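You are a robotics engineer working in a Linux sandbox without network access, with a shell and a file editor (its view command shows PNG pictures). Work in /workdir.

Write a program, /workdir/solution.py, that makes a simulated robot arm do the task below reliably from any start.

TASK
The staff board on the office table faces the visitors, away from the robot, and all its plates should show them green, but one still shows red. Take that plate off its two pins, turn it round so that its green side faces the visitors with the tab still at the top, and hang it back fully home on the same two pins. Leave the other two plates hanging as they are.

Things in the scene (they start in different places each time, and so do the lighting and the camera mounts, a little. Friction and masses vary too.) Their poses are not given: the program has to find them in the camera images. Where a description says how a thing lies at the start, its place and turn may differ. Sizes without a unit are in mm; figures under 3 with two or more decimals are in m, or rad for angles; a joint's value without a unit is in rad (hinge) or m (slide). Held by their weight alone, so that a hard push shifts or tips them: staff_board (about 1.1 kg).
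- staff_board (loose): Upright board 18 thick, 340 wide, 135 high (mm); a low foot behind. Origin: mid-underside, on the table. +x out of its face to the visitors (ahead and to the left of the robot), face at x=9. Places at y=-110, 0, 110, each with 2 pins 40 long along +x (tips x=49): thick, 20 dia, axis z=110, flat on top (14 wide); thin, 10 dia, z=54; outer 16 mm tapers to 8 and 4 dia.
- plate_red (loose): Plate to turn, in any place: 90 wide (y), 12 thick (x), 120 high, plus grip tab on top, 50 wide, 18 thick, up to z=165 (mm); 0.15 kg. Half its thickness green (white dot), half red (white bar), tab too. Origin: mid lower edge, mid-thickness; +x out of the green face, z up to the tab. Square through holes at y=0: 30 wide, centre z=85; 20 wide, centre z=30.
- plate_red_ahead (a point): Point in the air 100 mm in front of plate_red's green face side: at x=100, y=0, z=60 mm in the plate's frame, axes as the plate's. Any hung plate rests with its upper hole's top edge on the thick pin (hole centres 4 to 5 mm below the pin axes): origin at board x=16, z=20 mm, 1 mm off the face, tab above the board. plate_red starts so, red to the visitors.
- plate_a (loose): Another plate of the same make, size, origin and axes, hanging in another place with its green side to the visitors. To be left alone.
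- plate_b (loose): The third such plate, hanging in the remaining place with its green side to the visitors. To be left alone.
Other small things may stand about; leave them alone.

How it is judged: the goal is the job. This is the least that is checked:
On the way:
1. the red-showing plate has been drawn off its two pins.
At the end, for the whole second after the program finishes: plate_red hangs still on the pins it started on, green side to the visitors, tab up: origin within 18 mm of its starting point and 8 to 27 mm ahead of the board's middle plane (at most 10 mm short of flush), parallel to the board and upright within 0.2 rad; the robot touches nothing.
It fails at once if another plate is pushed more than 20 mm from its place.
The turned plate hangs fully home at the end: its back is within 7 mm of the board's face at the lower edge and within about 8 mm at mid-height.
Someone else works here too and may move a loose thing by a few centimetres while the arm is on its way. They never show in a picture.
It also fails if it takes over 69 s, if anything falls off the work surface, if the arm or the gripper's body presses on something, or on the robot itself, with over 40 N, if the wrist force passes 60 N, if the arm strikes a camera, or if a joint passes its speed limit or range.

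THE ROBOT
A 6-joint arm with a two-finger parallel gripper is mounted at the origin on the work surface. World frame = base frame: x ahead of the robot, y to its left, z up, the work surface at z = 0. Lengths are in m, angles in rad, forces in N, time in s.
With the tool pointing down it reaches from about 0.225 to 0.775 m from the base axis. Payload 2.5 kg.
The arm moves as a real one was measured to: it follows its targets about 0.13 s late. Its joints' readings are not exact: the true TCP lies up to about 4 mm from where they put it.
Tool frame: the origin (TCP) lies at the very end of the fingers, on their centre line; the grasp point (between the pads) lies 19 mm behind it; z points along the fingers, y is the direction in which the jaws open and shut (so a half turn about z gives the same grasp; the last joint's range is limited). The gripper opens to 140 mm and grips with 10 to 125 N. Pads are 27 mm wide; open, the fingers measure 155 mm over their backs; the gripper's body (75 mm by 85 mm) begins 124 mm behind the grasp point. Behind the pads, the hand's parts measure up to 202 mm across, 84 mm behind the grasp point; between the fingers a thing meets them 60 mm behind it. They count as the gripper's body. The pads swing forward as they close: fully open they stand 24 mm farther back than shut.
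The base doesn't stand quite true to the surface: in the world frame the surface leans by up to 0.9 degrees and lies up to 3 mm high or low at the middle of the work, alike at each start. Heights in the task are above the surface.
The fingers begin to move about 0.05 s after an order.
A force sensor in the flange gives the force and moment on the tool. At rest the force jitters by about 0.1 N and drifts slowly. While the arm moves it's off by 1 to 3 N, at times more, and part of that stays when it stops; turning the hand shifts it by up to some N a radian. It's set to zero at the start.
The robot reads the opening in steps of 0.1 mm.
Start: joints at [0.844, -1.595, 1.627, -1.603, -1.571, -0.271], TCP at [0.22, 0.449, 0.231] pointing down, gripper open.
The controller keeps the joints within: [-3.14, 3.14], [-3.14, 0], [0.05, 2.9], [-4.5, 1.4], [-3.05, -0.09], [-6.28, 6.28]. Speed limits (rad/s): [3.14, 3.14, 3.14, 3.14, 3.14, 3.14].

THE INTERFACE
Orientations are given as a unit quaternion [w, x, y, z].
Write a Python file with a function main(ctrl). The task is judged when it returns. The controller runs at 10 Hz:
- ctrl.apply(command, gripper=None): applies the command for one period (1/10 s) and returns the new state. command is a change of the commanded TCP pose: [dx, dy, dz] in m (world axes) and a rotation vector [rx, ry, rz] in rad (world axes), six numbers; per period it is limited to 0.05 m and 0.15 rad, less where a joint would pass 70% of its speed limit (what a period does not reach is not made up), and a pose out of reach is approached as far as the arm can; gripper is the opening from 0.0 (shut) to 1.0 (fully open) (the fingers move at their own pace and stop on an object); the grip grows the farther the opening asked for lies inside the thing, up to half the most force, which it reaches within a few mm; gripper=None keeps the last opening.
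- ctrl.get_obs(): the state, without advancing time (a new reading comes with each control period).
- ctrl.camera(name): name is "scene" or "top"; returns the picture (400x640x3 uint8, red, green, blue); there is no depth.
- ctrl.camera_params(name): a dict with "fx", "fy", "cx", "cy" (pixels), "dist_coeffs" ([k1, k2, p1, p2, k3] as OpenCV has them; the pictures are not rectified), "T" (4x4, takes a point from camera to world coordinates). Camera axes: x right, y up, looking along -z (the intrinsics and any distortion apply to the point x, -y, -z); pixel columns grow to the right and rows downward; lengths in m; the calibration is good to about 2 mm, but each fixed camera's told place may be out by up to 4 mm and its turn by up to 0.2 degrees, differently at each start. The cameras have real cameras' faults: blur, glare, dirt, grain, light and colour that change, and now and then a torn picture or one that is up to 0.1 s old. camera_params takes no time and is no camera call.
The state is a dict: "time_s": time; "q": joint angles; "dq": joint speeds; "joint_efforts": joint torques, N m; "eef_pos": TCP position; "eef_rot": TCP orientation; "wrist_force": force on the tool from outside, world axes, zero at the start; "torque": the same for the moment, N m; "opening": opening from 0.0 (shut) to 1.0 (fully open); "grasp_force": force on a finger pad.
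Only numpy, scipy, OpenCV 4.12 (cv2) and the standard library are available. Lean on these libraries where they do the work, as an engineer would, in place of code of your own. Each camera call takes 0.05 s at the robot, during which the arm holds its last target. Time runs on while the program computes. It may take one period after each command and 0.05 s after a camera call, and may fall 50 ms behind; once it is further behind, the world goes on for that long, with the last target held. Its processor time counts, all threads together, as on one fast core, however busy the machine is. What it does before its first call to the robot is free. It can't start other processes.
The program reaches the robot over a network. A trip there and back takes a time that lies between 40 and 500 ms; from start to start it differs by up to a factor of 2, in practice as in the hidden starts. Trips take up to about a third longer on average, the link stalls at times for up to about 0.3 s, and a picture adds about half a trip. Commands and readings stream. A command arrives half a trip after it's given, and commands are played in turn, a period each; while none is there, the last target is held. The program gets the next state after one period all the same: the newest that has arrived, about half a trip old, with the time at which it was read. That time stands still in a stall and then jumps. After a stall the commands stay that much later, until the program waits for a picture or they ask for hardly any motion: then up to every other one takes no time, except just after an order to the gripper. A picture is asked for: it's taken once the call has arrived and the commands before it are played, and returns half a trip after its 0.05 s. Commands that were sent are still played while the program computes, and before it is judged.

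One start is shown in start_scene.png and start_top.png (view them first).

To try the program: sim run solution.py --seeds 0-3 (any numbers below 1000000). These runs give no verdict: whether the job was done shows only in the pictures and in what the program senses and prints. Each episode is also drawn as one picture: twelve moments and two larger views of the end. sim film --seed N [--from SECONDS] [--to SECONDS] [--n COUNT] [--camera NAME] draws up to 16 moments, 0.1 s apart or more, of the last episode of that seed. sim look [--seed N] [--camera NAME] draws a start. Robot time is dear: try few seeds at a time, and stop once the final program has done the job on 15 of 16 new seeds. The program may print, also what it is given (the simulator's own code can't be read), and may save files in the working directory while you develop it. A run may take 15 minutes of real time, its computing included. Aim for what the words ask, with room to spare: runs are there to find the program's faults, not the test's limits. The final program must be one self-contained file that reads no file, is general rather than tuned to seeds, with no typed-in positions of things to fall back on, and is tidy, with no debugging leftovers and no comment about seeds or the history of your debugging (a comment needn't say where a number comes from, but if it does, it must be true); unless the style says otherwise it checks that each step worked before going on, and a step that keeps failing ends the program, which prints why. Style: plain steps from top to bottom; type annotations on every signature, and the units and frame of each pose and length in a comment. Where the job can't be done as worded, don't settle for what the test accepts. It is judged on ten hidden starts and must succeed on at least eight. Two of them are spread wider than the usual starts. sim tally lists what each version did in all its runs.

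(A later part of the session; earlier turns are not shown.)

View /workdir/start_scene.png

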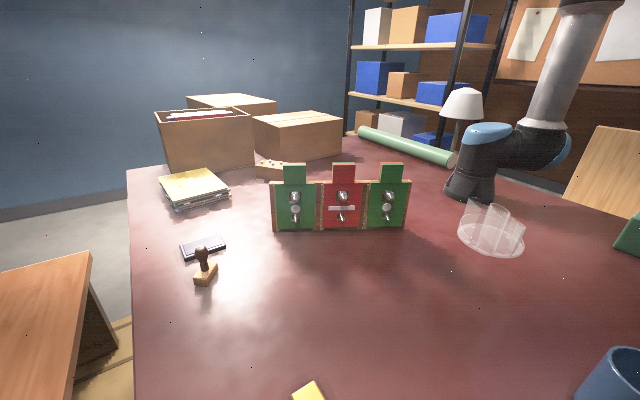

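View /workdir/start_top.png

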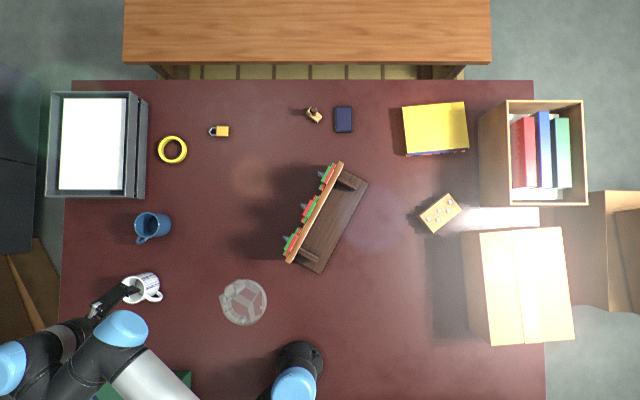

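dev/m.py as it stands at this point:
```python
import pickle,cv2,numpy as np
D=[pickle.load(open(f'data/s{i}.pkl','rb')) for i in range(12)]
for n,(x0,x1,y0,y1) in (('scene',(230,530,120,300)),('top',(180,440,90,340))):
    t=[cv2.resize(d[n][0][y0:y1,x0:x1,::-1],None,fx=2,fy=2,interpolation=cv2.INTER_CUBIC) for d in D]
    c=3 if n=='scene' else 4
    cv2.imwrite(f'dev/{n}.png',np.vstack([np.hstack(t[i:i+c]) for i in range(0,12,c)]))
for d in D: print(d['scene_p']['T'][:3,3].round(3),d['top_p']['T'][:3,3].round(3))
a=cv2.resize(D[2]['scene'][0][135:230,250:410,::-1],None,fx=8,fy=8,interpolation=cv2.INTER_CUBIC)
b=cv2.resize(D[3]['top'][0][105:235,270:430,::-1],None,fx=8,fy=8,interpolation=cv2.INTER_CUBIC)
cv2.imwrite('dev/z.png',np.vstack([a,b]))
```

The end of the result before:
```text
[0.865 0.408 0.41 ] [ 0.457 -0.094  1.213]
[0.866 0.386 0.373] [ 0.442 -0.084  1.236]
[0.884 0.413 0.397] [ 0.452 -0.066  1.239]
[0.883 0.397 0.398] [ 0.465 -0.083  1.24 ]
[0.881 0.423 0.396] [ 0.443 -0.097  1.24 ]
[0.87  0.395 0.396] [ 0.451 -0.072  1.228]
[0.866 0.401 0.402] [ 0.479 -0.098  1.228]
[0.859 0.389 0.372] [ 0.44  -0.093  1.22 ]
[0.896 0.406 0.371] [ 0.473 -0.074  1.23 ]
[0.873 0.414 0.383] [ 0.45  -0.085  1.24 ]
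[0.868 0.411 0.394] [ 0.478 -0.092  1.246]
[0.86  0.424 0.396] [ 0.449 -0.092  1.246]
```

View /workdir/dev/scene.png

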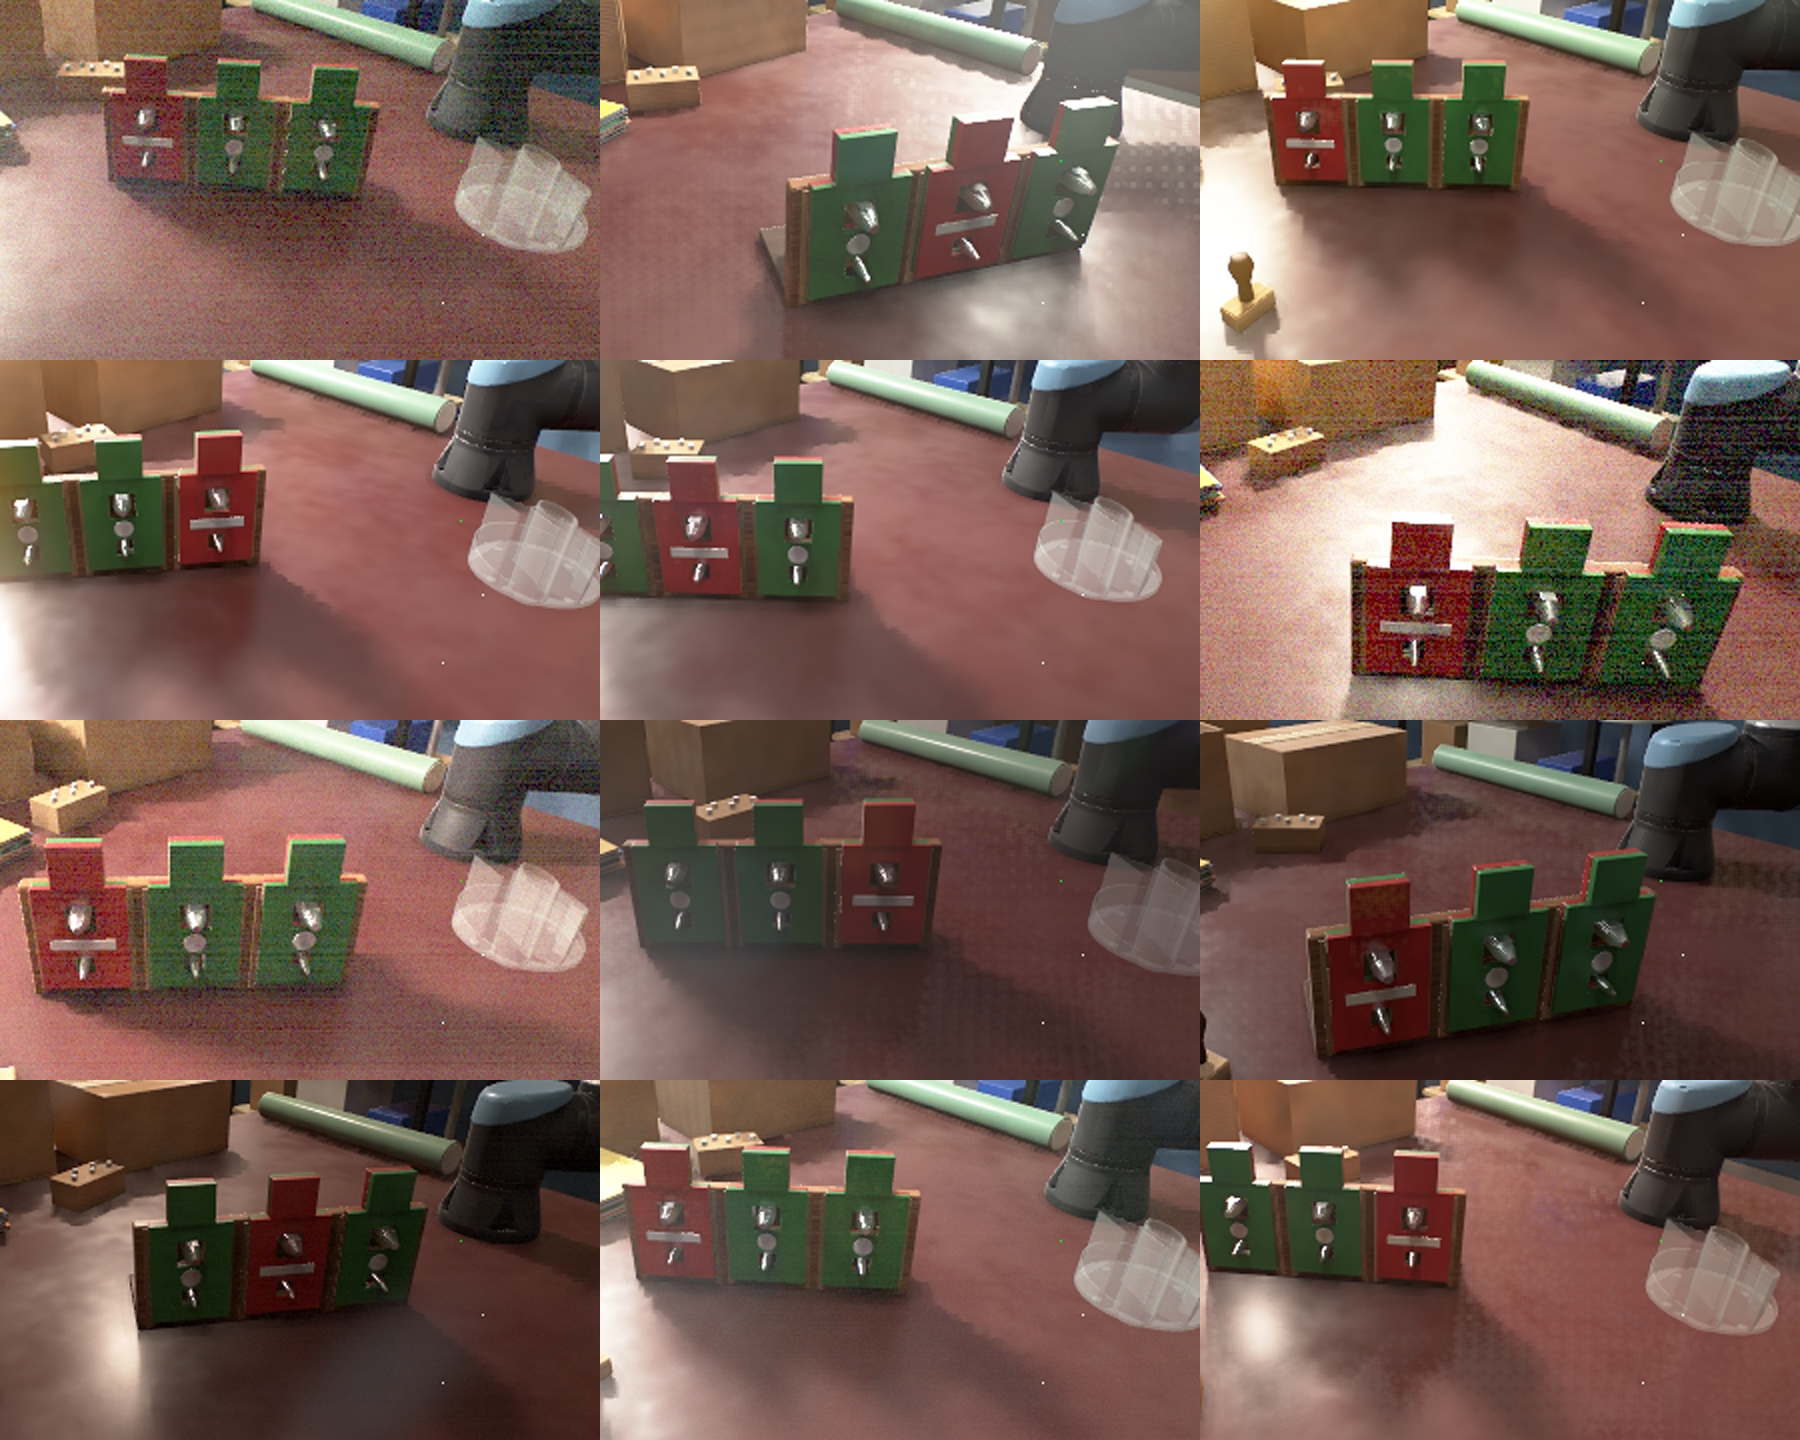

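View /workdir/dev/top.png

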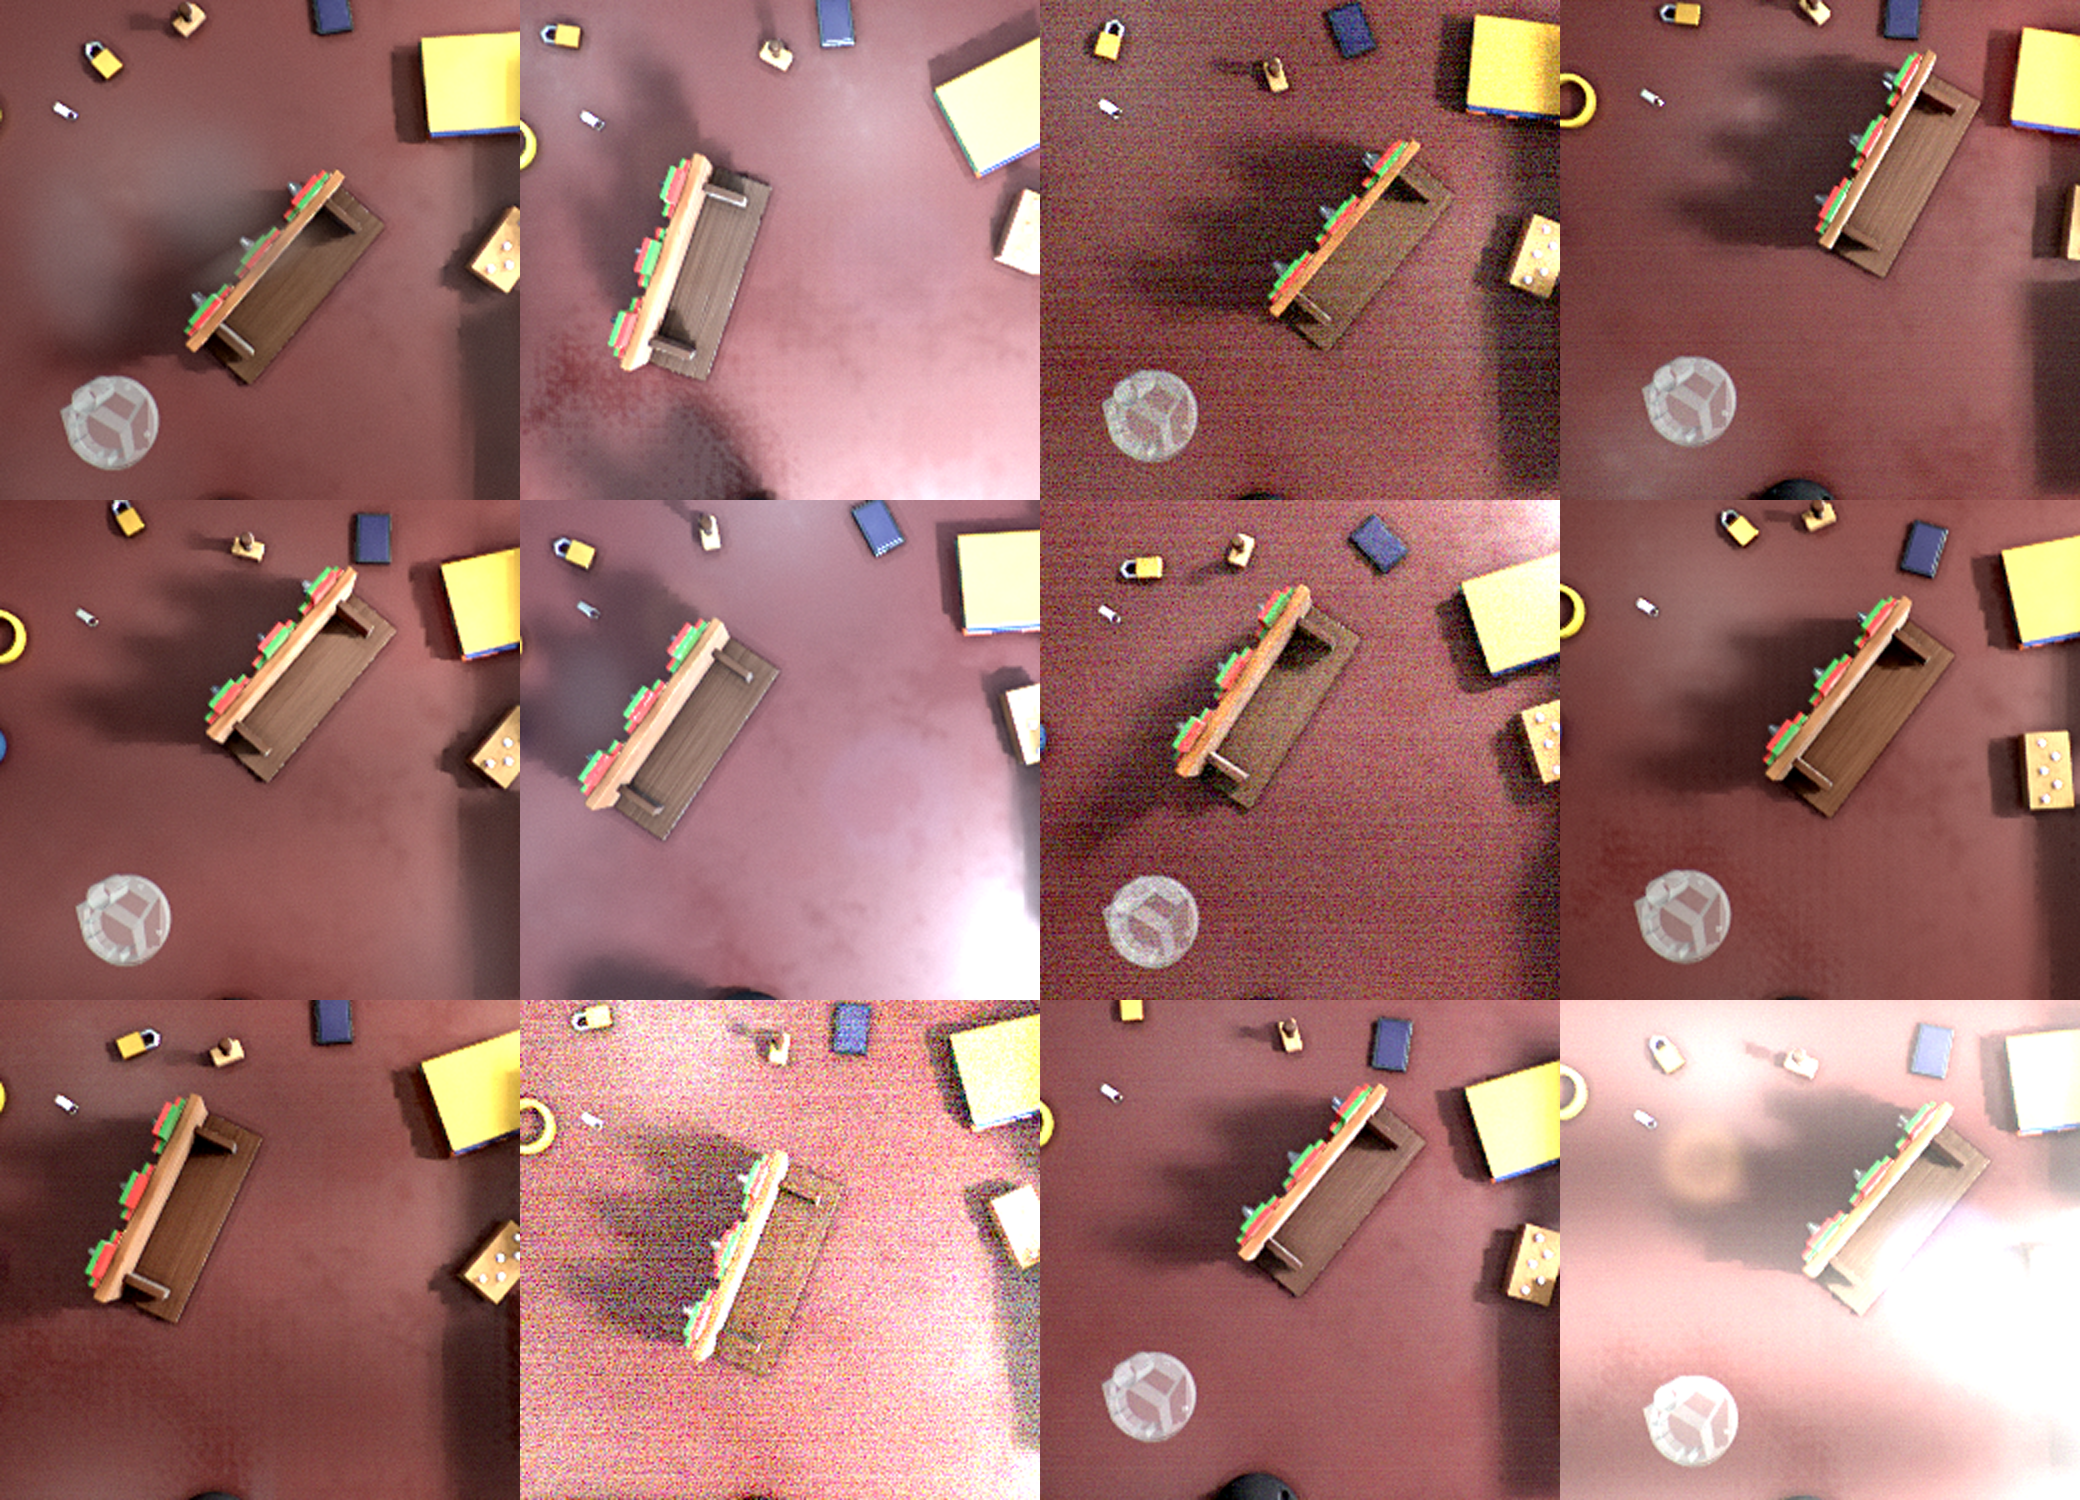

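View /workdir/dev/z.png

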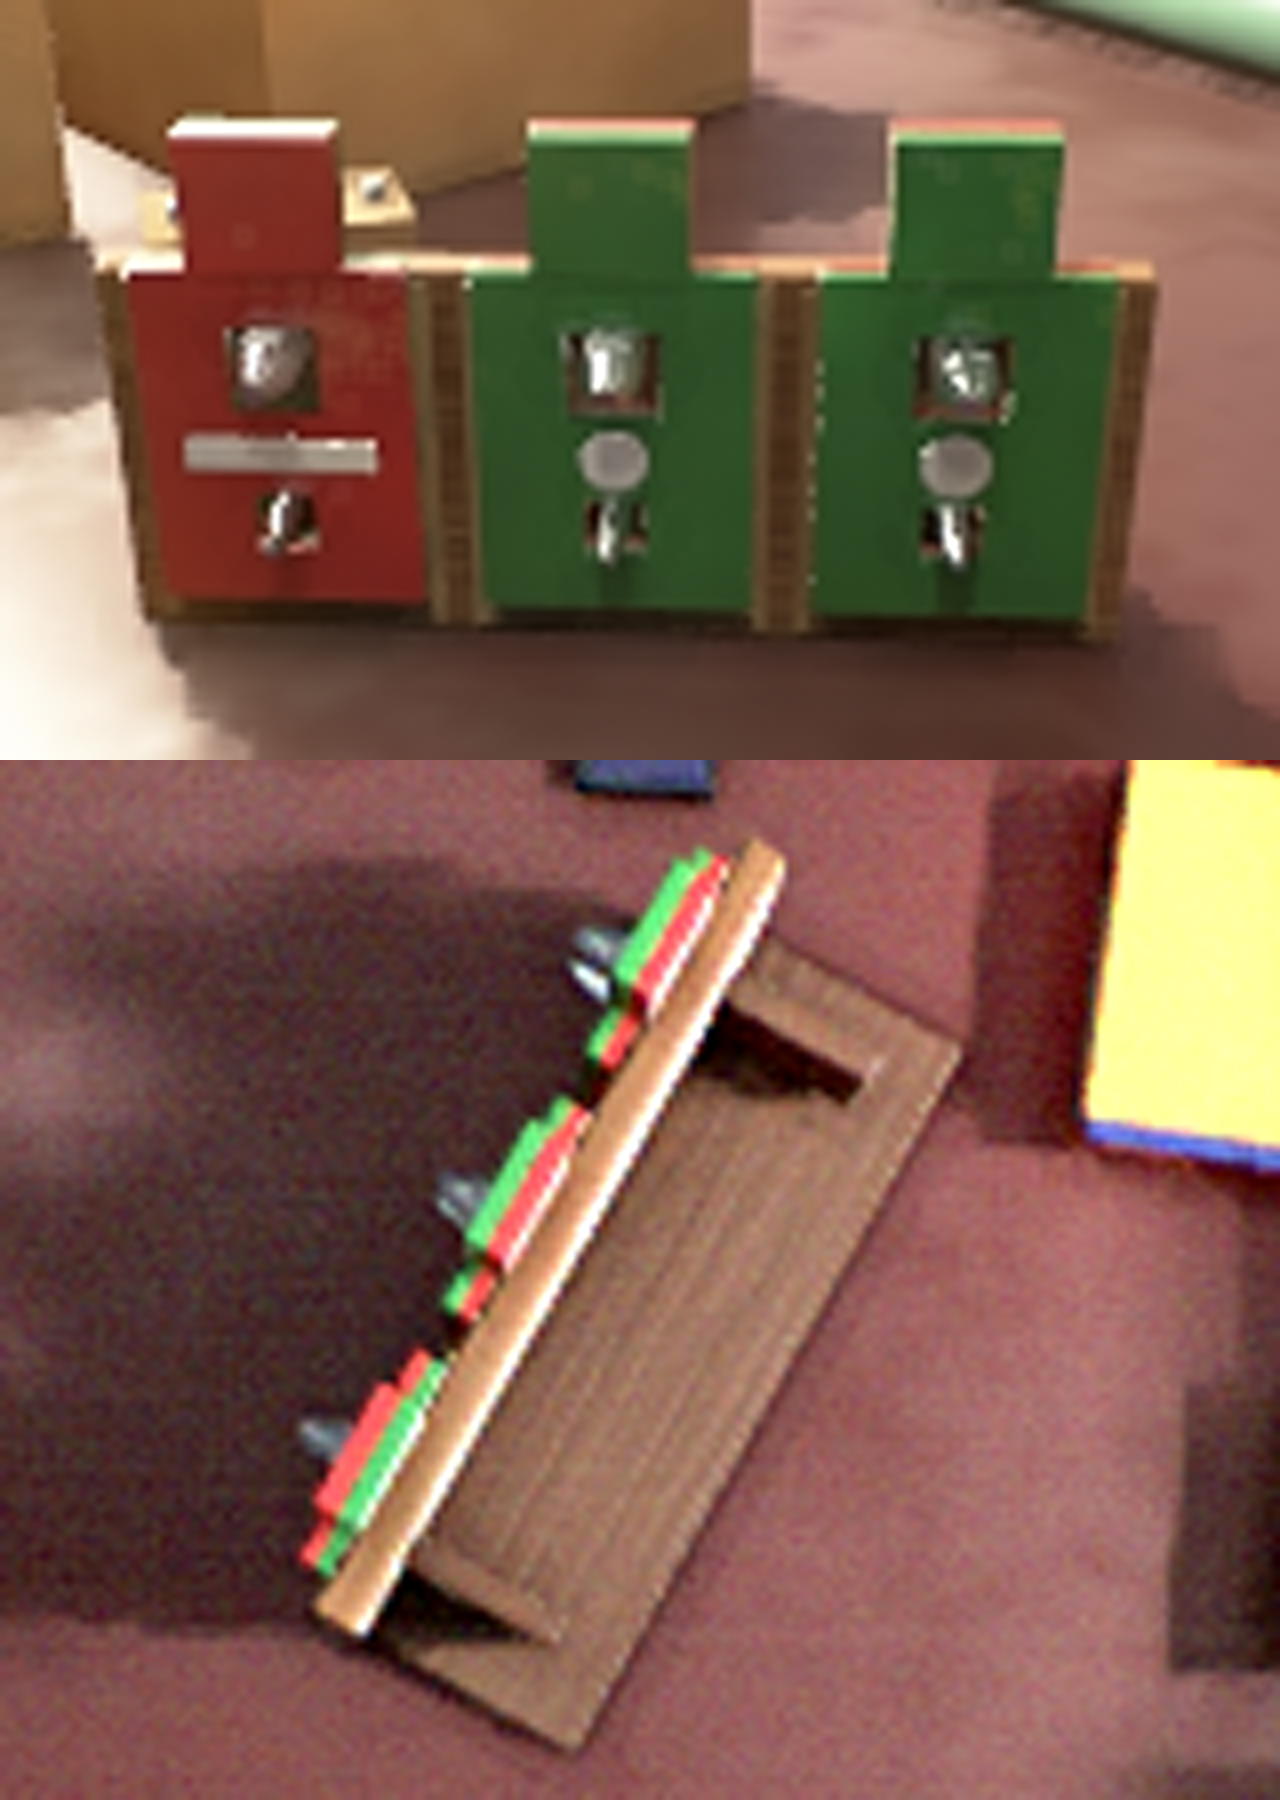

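```bash
cd /workdir; cat > dev/vis.py <<'E'
"""Turn the red-showing plate of the staff board round and hang it back on its pins.

Lengths are in m, angles in rad, forces in N, times in s. A pose is a 4x4 matrix that takes points
from a thing's own frame to the world frame, unless its comment names another frame.
Board frame: origin mid-underside, +x to the visitors, z up.
Plate frame: origin mid lower edge, z up, +x out of whichever side is shown to the visitors.
"""
from dataclasses import dataclass
from typing import Any, NamedTuple, Optional, Sequence

import cv2
import numpy as np
from scipy.ndimage import gaussian_filter1d, map_coordinates
from scipy.optimize import least_squares
from scipy.spatial.transform import Rotation

RED, GREEN = -1, 1  # sign of (green minus red) on a plate's side

# Board frame, m.
SLOT_Y = (-0.110, 0.0, 0.110)  # the three places
HUNG_X, HUNG_Z = 0.016, 0.020  # origin of a hung plate

# Plate frame, m: corners (y, z) of the outline, anticlockwise as seen from +x.
OUTLINE = np.array([(-0.045, 0.0), (0.045, 0.0), (0.045, 0.120), (0.025, 0.120),
                    (0.025, 0.165), (-0.025, 0.165), (-0.025, 0.120), (-0.045, 0.120)])
BODY_HEIGHT, BODY_THICKNESS, TAB_THICKNESS = 0.120, 0.012, 0.018


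class StepFailed(Exception):
    """A step of the job did not work; the message says why."""


def pose(x: float = 0.0, y: float = 0.0, z: float = 0.0,
         rx: float = 0.0, ry: float = 0.0, rz: float = 0.0) -> np.ndarray:
    """Pose from a position (m) and a rotation vector (rad), both in its parent frame."""
    matrix = np.eye(4)
    matrix[:3, :3] = Rotation.from_rotvec([rx, ry, rz]).as_matrix()
    matrix[:3, 3] = x, y, z
    return matrix


def transform(frame: np.ndarray, points: np.ndarray) -> np.ndarray:
    """Points (..., 3; m) given in a frame, expressed in that frame's parent."""
    return points @ frame[:3, :3].T + frame[:3, 3]


def offset(frame: np.ndarray, other: np.ndarray) -> np.ndarray:
    """Position (m) and rotation vector (rad) of the pose `other` in the frame `frame`."""
    relative = np.linalg.inv(frame) @ other
    return np.r_[relative[:3, 3], Rotation.from_matrix(relative[:3, :3]).as_rotvec()]


def hung(slot: int) -> np.ndarray:
    """Pose, in the board frame, of a plate hanging in a place."""
    return pose(HUNG_X, SLOT_Y[slot], HUNG_Z)


@dataclass
class View:
    """A picture with its camera's calibration."""
    rgb: np.ndarray
    params: dict

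    def project(self, points: np.ndarray) -> np.ndarray:
        """Pixels (..., 2; column, row) of world points (..., 3; m)."""
        p = self.params
        local = transform(np.linalg.inv(p["T"]), points.reshape(-1, 3)) * (1, -1, -1)
        matrix = np.array([[p["fx"], 0, p["cx"]], [0, p["fy"], p["cy"]], [0, 0, 1]])
        pixels, _ = cv2.projectPoints(local, np.zeros(3), np.zeros(3), matrix, np.asarray(p["dist_coeffs"]))
        return pixels.reshape(*points.shape[:-1], 2)

    def eye(self, frame: np.ndarray) -> np.ndarray:
        """The camera's position (m) in a frame."""
        return offset(frame, np.asarray(self.params["T"]))[:3]


class Edges(NamedTuple):
    """Short pieces of colour edge, in the frame of the thing they belong to."""
    ends: np.ndarray  # (n, 2, 3), m; in a picture the colour lies left of the way from end 0 to end 1
    colour: np.ndarray  # (n,), RED or GREEN


def sample(image: np.ndarray, pixels: np.ndarray) -> np.ndarray:
    """Values of a one-channel image at pixels (..., 2; column, row); zero outside it."""
    return map_coordinates(image, [pixels[..., 1], pixels[..., 0]], order=1)


def plate_edges(view: View, frame: np.ndarray, plates: Sequence[tuple[np.ndarray, int]],
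                seams_only: bool = False) -> Edges:
    """Outlines of the front halves of plates, each given as (pose in `frame`, colour shown).

    Where the camera sees a narrow side of a plate, the colour ends at the seam in mid-thickness.
    """
    ends, colours = [], []
    for plate, colour in plates:
        eye = view.eye(frame @ plate)  # plate frame, m
        for start, stop in zip(OUTLINE, np.roll(OUTLINE, -1, axis=0)):
            outward = np.array([stop[1] - start[1], start[0] - stop[0]])  # plate frame (y, z)
            if seams_only and outward[1] <= 0:
                continue
            thickness = TAB_THICKNESS if max(start[1], stop[1]) > BODY_HEIGHT else BODY_THICKNESS
            x = 0.0 if outward @ (eye[1:] - start) > 0 else thickness / 2  # plate frame, m
            count = max(1, round(np.linalg.norm(stop - start) / 0.015))
            knots = transform(plate, np.linspace([x, *start], [x, *stop], count + 1))
            ends += zip(knots[:-1], knots[1:])
            colours += [colour] * count
    return Edges(np.array(ends), np.array(colours))


def fit(view: View, edges: Edges, guess: np.ndarray, spread: Sequence[float],
        reaches: Sequence[float] = (5, 3, 2, 2)) -> tuple[np.ndarray, np.ndarray]:
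    """Pose that lays the edges on the picture, and for each edge whether it was found there.

    spread: how far the guess may be off along (m) and about (rad) each of its own axes, one sigma.
    reaches: how far to each side of an edge to search in each round, pixels.
    """
    chroma = view.rgb[..., 1] - view.rgb[..., 0]
    middles = edges.ends.mean(axis=1)
    change = np.zeros(6)  # from the guess, in sigmas
    for reach in reaches:
        pixels = view.project(transform(guess @ pose(*change * spread), edges.ends))
        along = pixels[:, 1] - pixels[:, 0]
        normal = along[:, ::-1] * (-1, 1) / np.linalg.norm(along, axis=1, keepdims=True)
        across = np.arange(-reach - 2, reach + 2.05, 0.1)  # pixels, outward
        line = pixels[:, None, 0] + np.linspace(0.15, 0.85, 6)[:, None] * along[:, None]
        profile = sample(chroma, line[:, :, None] + across[:, None] * normal[:, None, None]).mean(axis=1)
        drop = -edges.colour[:, None] * gaussian_filter1d(profile, 6, order=1) / 0.1  # levels per pixel
        drop[:, np.abs(across) > reach] = -np.inf
        shift, strength = across[drop.argmax(axis=1)], drop.max(axis=1)
        clear = (np.abs(shift) < reach - 0.15) & (strength > 2.5)
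        weight = clear * np.sqrt(np.clip(strength / max(np.median(strength), 2.5), 0, 1))
        found = pixels.mean(axis=1) + shift[:, None] * normal

        def misses(trial: np.ndarray) -> np.ndarray:
            """Distance of each edge from where it was found, pixels."""
            laid = view.project(transform(guess @ pose(*trial * spread), middles))
            return np.sum((laid - found) * normal, axis=1)

        def residuals(trial: np.ndarray) -> np.ndarray:
            """Misses, with the large ones played down, and the distance from the guess."""
            scaled = misses(trial) / (0.2 * reach)
            return np.r_[weight * np.sign(scaled) * np.sqrt(np.log1p(scaled ** 2)), trial]

        change = least_squares(residuals, change, ftol=1e-4, max_nfev=20).x
    return guess @ pose(*change * spread), clear & (np.abs(misses(change)) < 1.0)


def search(view: View, centre: np.ndarray, plates: Sequence[np.ndarray],
           span: float, turn: float, step: float) -> np.ndarray:
    """Rough pose of a thing that carries green plates (poses in its own frame).

    Tries places `step` (m) apart within `span` (m) and `turn` (rad) of `centre`, in its x-y plane.
    """
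    red, green, blue = cv2.split(cv2.GaussianBlur(view.rgb, (0, 0), 1.0))
    greenness = np.clip((green - np.maximum(red, 0.9 * blue)) / (green + 10) / 0.1, 0, 1)
    greenness = cv2.GaussianBlur(greenness, (0, 0), 1.5)
    # Plate frame, m: (y, z) on one half of the green face, and just outside it.
    inside = [(0.037, 0.008), (0.037, 0.060), (0.037, 0.112), (0.020, 0.008), (0.018, 0.155)]
    outside = [(0.054, 0.020), (0.054, 0.100), (0.037, 0.135), (0.025, -0.010), (0.015, 0.180)]
    probes = np.array([(BODY_THICKNESS / 2, side * y, z) for y, z in inside + outside for side in (-1, 1)])
    votes = np.tile(np.repeat([1.0, -1.0], len(probes) // 2), len(plates))
    probes = np.concatenate([transform(plate, probes) for plate in plates])
    steps = np.arange(-span, span + step / 2, step)
    places = np.stack(np.meshgrid(steps, steps, [0.0]), axis=-1).reshape(-1, 3)  # frame of `centre`, m
    yaws = np.linspace(-turn, turn, 2 * round(turn / (8 * step)) + 1)
    scores = np.array([sample(greenness, view.project(transform(
        centre, places[:, None] + transform(pose(rz=yaw), probes)))) @ votes for yaw in yaws])
    best_yaw, best_place = np.unravel_index(scores.argmax(), scores.shape)
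    return centre @ pose(*places[best_place], rz=yaws[best_yaw])
E
cat > dev/t1.py <<'E'
import sys,pickle,time; sys.path.insert(0,'dev')
from vis import *
np.set_printoptions(precision=1,suppress=True,linewidth=200)
def f(T):
    o=offset(np.eye(4),T); e=Rotation.from_matrix(T[:3,:3]).as_euler('ZYX',degrees=True); return np.r_[o[:3]*1e3,e]
def draw(v,e,T,ok,w=170,h=130):
    px=v.project(transform(T,e.ends)); c=px.reshape(-1,2).mean(0).astype(int)-(w//2,h//2); S=4
    im=cv2.resize(np.ascontiguousarray(v.rgb[c[1]:c[1]+h,c[0]:c[0]+w,::-1]).astype(np.uint8),None,fx=S,fy=S,interpolation=cv2.INTER_CUBIC)
    for p,k in zip(px,ok):
        q=((p-c+.5)*S-.5).round().astype(int); cv2.line(im,tuple(q[0]),tuple(q[1]),(0,255,255) if k else (255,0,0),1)
    return im
if __name__=='__main__':
  A=[];Bs=[]
  for i in range(12):
    d=pickle.load(open(f'data/s{i}.pkl','rb'))
    sc,top=[View(np.median(d[n],axis=0).astype(np.float32),d[n+'_p']) for n in('scene','top')]
    t=time.process_time(); R=[]
    for slot in range(3):
        gr=[hung(k) for k in range(3) if k!=slot]; pl=[(hung(k),RED if k==slot else GREEN) for k in range(3)]
        B=search(sc,pose(.45,0,0,rz=np.pi/4),gr,.36,1.0,.02)
        B=search(sc,B,gr,.04,.3,.005)
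        e=plate_edges(sc,B,pl); B,ok=fit(sc,e,B,(.02,.02,.003,.008,.003,.1))
        L=pose(B[0,3],B[1,3],rz=np.arctan2(B[1,0],B[0,0]))
        et=plate_edges(top,L,pl,True); T,okt=fit(top,et,L,(.02,1e-5,1e-5,1e-5,1e-5,.1),(7,4,2,2))
        B2,ok=fit(sc,e,T,(.004,.01,.004,.01,.003,.003))
        R.append((ok[e.colour==RED].mean()+ok[e.colour==GREEN].mean()+okt.mean(),slot,B,T,B2,e,ok,et,okt))
    sco=[round(r[0],2) for r in R]
    _,slot,B,T,B2,e,ok,et,okt=max(R,key=lambda r:r[0])
    print(i,slot,*sco,f(B),f(T)[[0,1,3]],f(B2),(B2[:2,2]*1e3),round(time.process_time()-t,2))
    A.append(draw(sc,e,B2,ok));Bs.append(draw(top,et,T,okt))
  for n,t in(('scene',A),('top',Bs)): cv2.imwrite(f'dev/{n}.png',np.vstack([np.hstack(t[i:i+3]) for i in range(0,12,3)]))
E
OMP_NUM_THREADS=1 python3 dev/t1.py
```

View /workdir/dev/scene.png

View /workdir/dev/top.png

```text
0 0 2.95 0.99 1.71 [455.8 -69.6   4.   48.8   0.    0.6] [460.1 -64.8  48.9] [456.2 -69.4   4.2  48.9   0.1   0.6] [ 8.4 -6. ] 1.1
1 1 0.86 2.82 2.05 [462.8 124.4  -2.7  70.5  -0.1   0.5] [464.8 130.1  70.5] [462.9 124.5  -2.6  70.5  -0.1   0.5] [ 7.7 -4.9] 1.1
2 0 3.0 1.41 1.89 [ 505.1 -123.9   -3.7   50.9    0.     0.5] [ 507.8 -120.7   50.7] [ 505.1 -123.8   -3.7   50.7    0.     0.6] [ 7.9 -5.6] 0.9
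3 2 1.62 1.18 2.89 [ 613.  -114.5    0.1   62.2    0.1    0.2] [ 611.8 -116.8   62.3] [ 613.  -114.6    0.1   62.3    0.1    0.2] [ 4.1 -1. ] 1.22
4 1 1.37 2.88 0.83 [629.4 -71.8   1.   50.7   0.1   0.4] [628.3 -73.2  50.3] [629.7 -71.1   1.5  50.4   0.1   0.5] [ 7.2 -4.5] 0.93
5 0 2.85 1.75 1.83 [524.9 133.6   0.9  55.3   0.1   0.4] [525.3 134.2  54.8] [524.5 133.6   0.6  55.    0.1   0.6] [ 8.9 -4.7] 0.92
6 0 3.0 1.35 1.86 [588.2  28.3   1.9  57.5   0.1   0.3] [586.   24.8  57.2] [588.   28.3   1.8  57.3   0.1   0.3] [ 5.7 -1.7] 0.92
7 2 1.67 2.11 2.91 [563.8 -61.7   0.3  53.7   0.1   0.5] [563.2 -62.5  54.2] [564.  -61.8   0.3  54.1   0.    0.4] [ 6.6 -3.8] 0.96
8 0 3.0 2.17 1.67 [548.6 106.9  -1.   66.6  -0.    0.3] [548.2 106.1  66.4] [548.3 106.8  -1.2  66.5  -0.    0.4] [ 5.6 -2.8] 0.94
9 1 2.32 2.87 1.21 [467.   10.7  -0.6  66.3  -0.    0.6] [469.   15.2  66.4] [467.3  10.9  -0.5  66.4  -0.    0.6] [ 8.6 -4.6] 1.24
10 0 3.0 1.33 1.67 [573.1 -76.4   0.5  52.1   0.1   0.3] [571.8 -78.1  51.8] [573.1 -76.2   0.6  51.8   0.    0.4] [ 5.9 -3.5] 0.95
11 2 1.64 1.29 2.94 [ 570.4 -127.7    0.3   49.2   -0.     0.3] [ 569.2 -129.    49.5] [ 570.1 -128.4   -0.2   49.5   -0.     0.2] [ 2.9 -2.9] 1.27
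```

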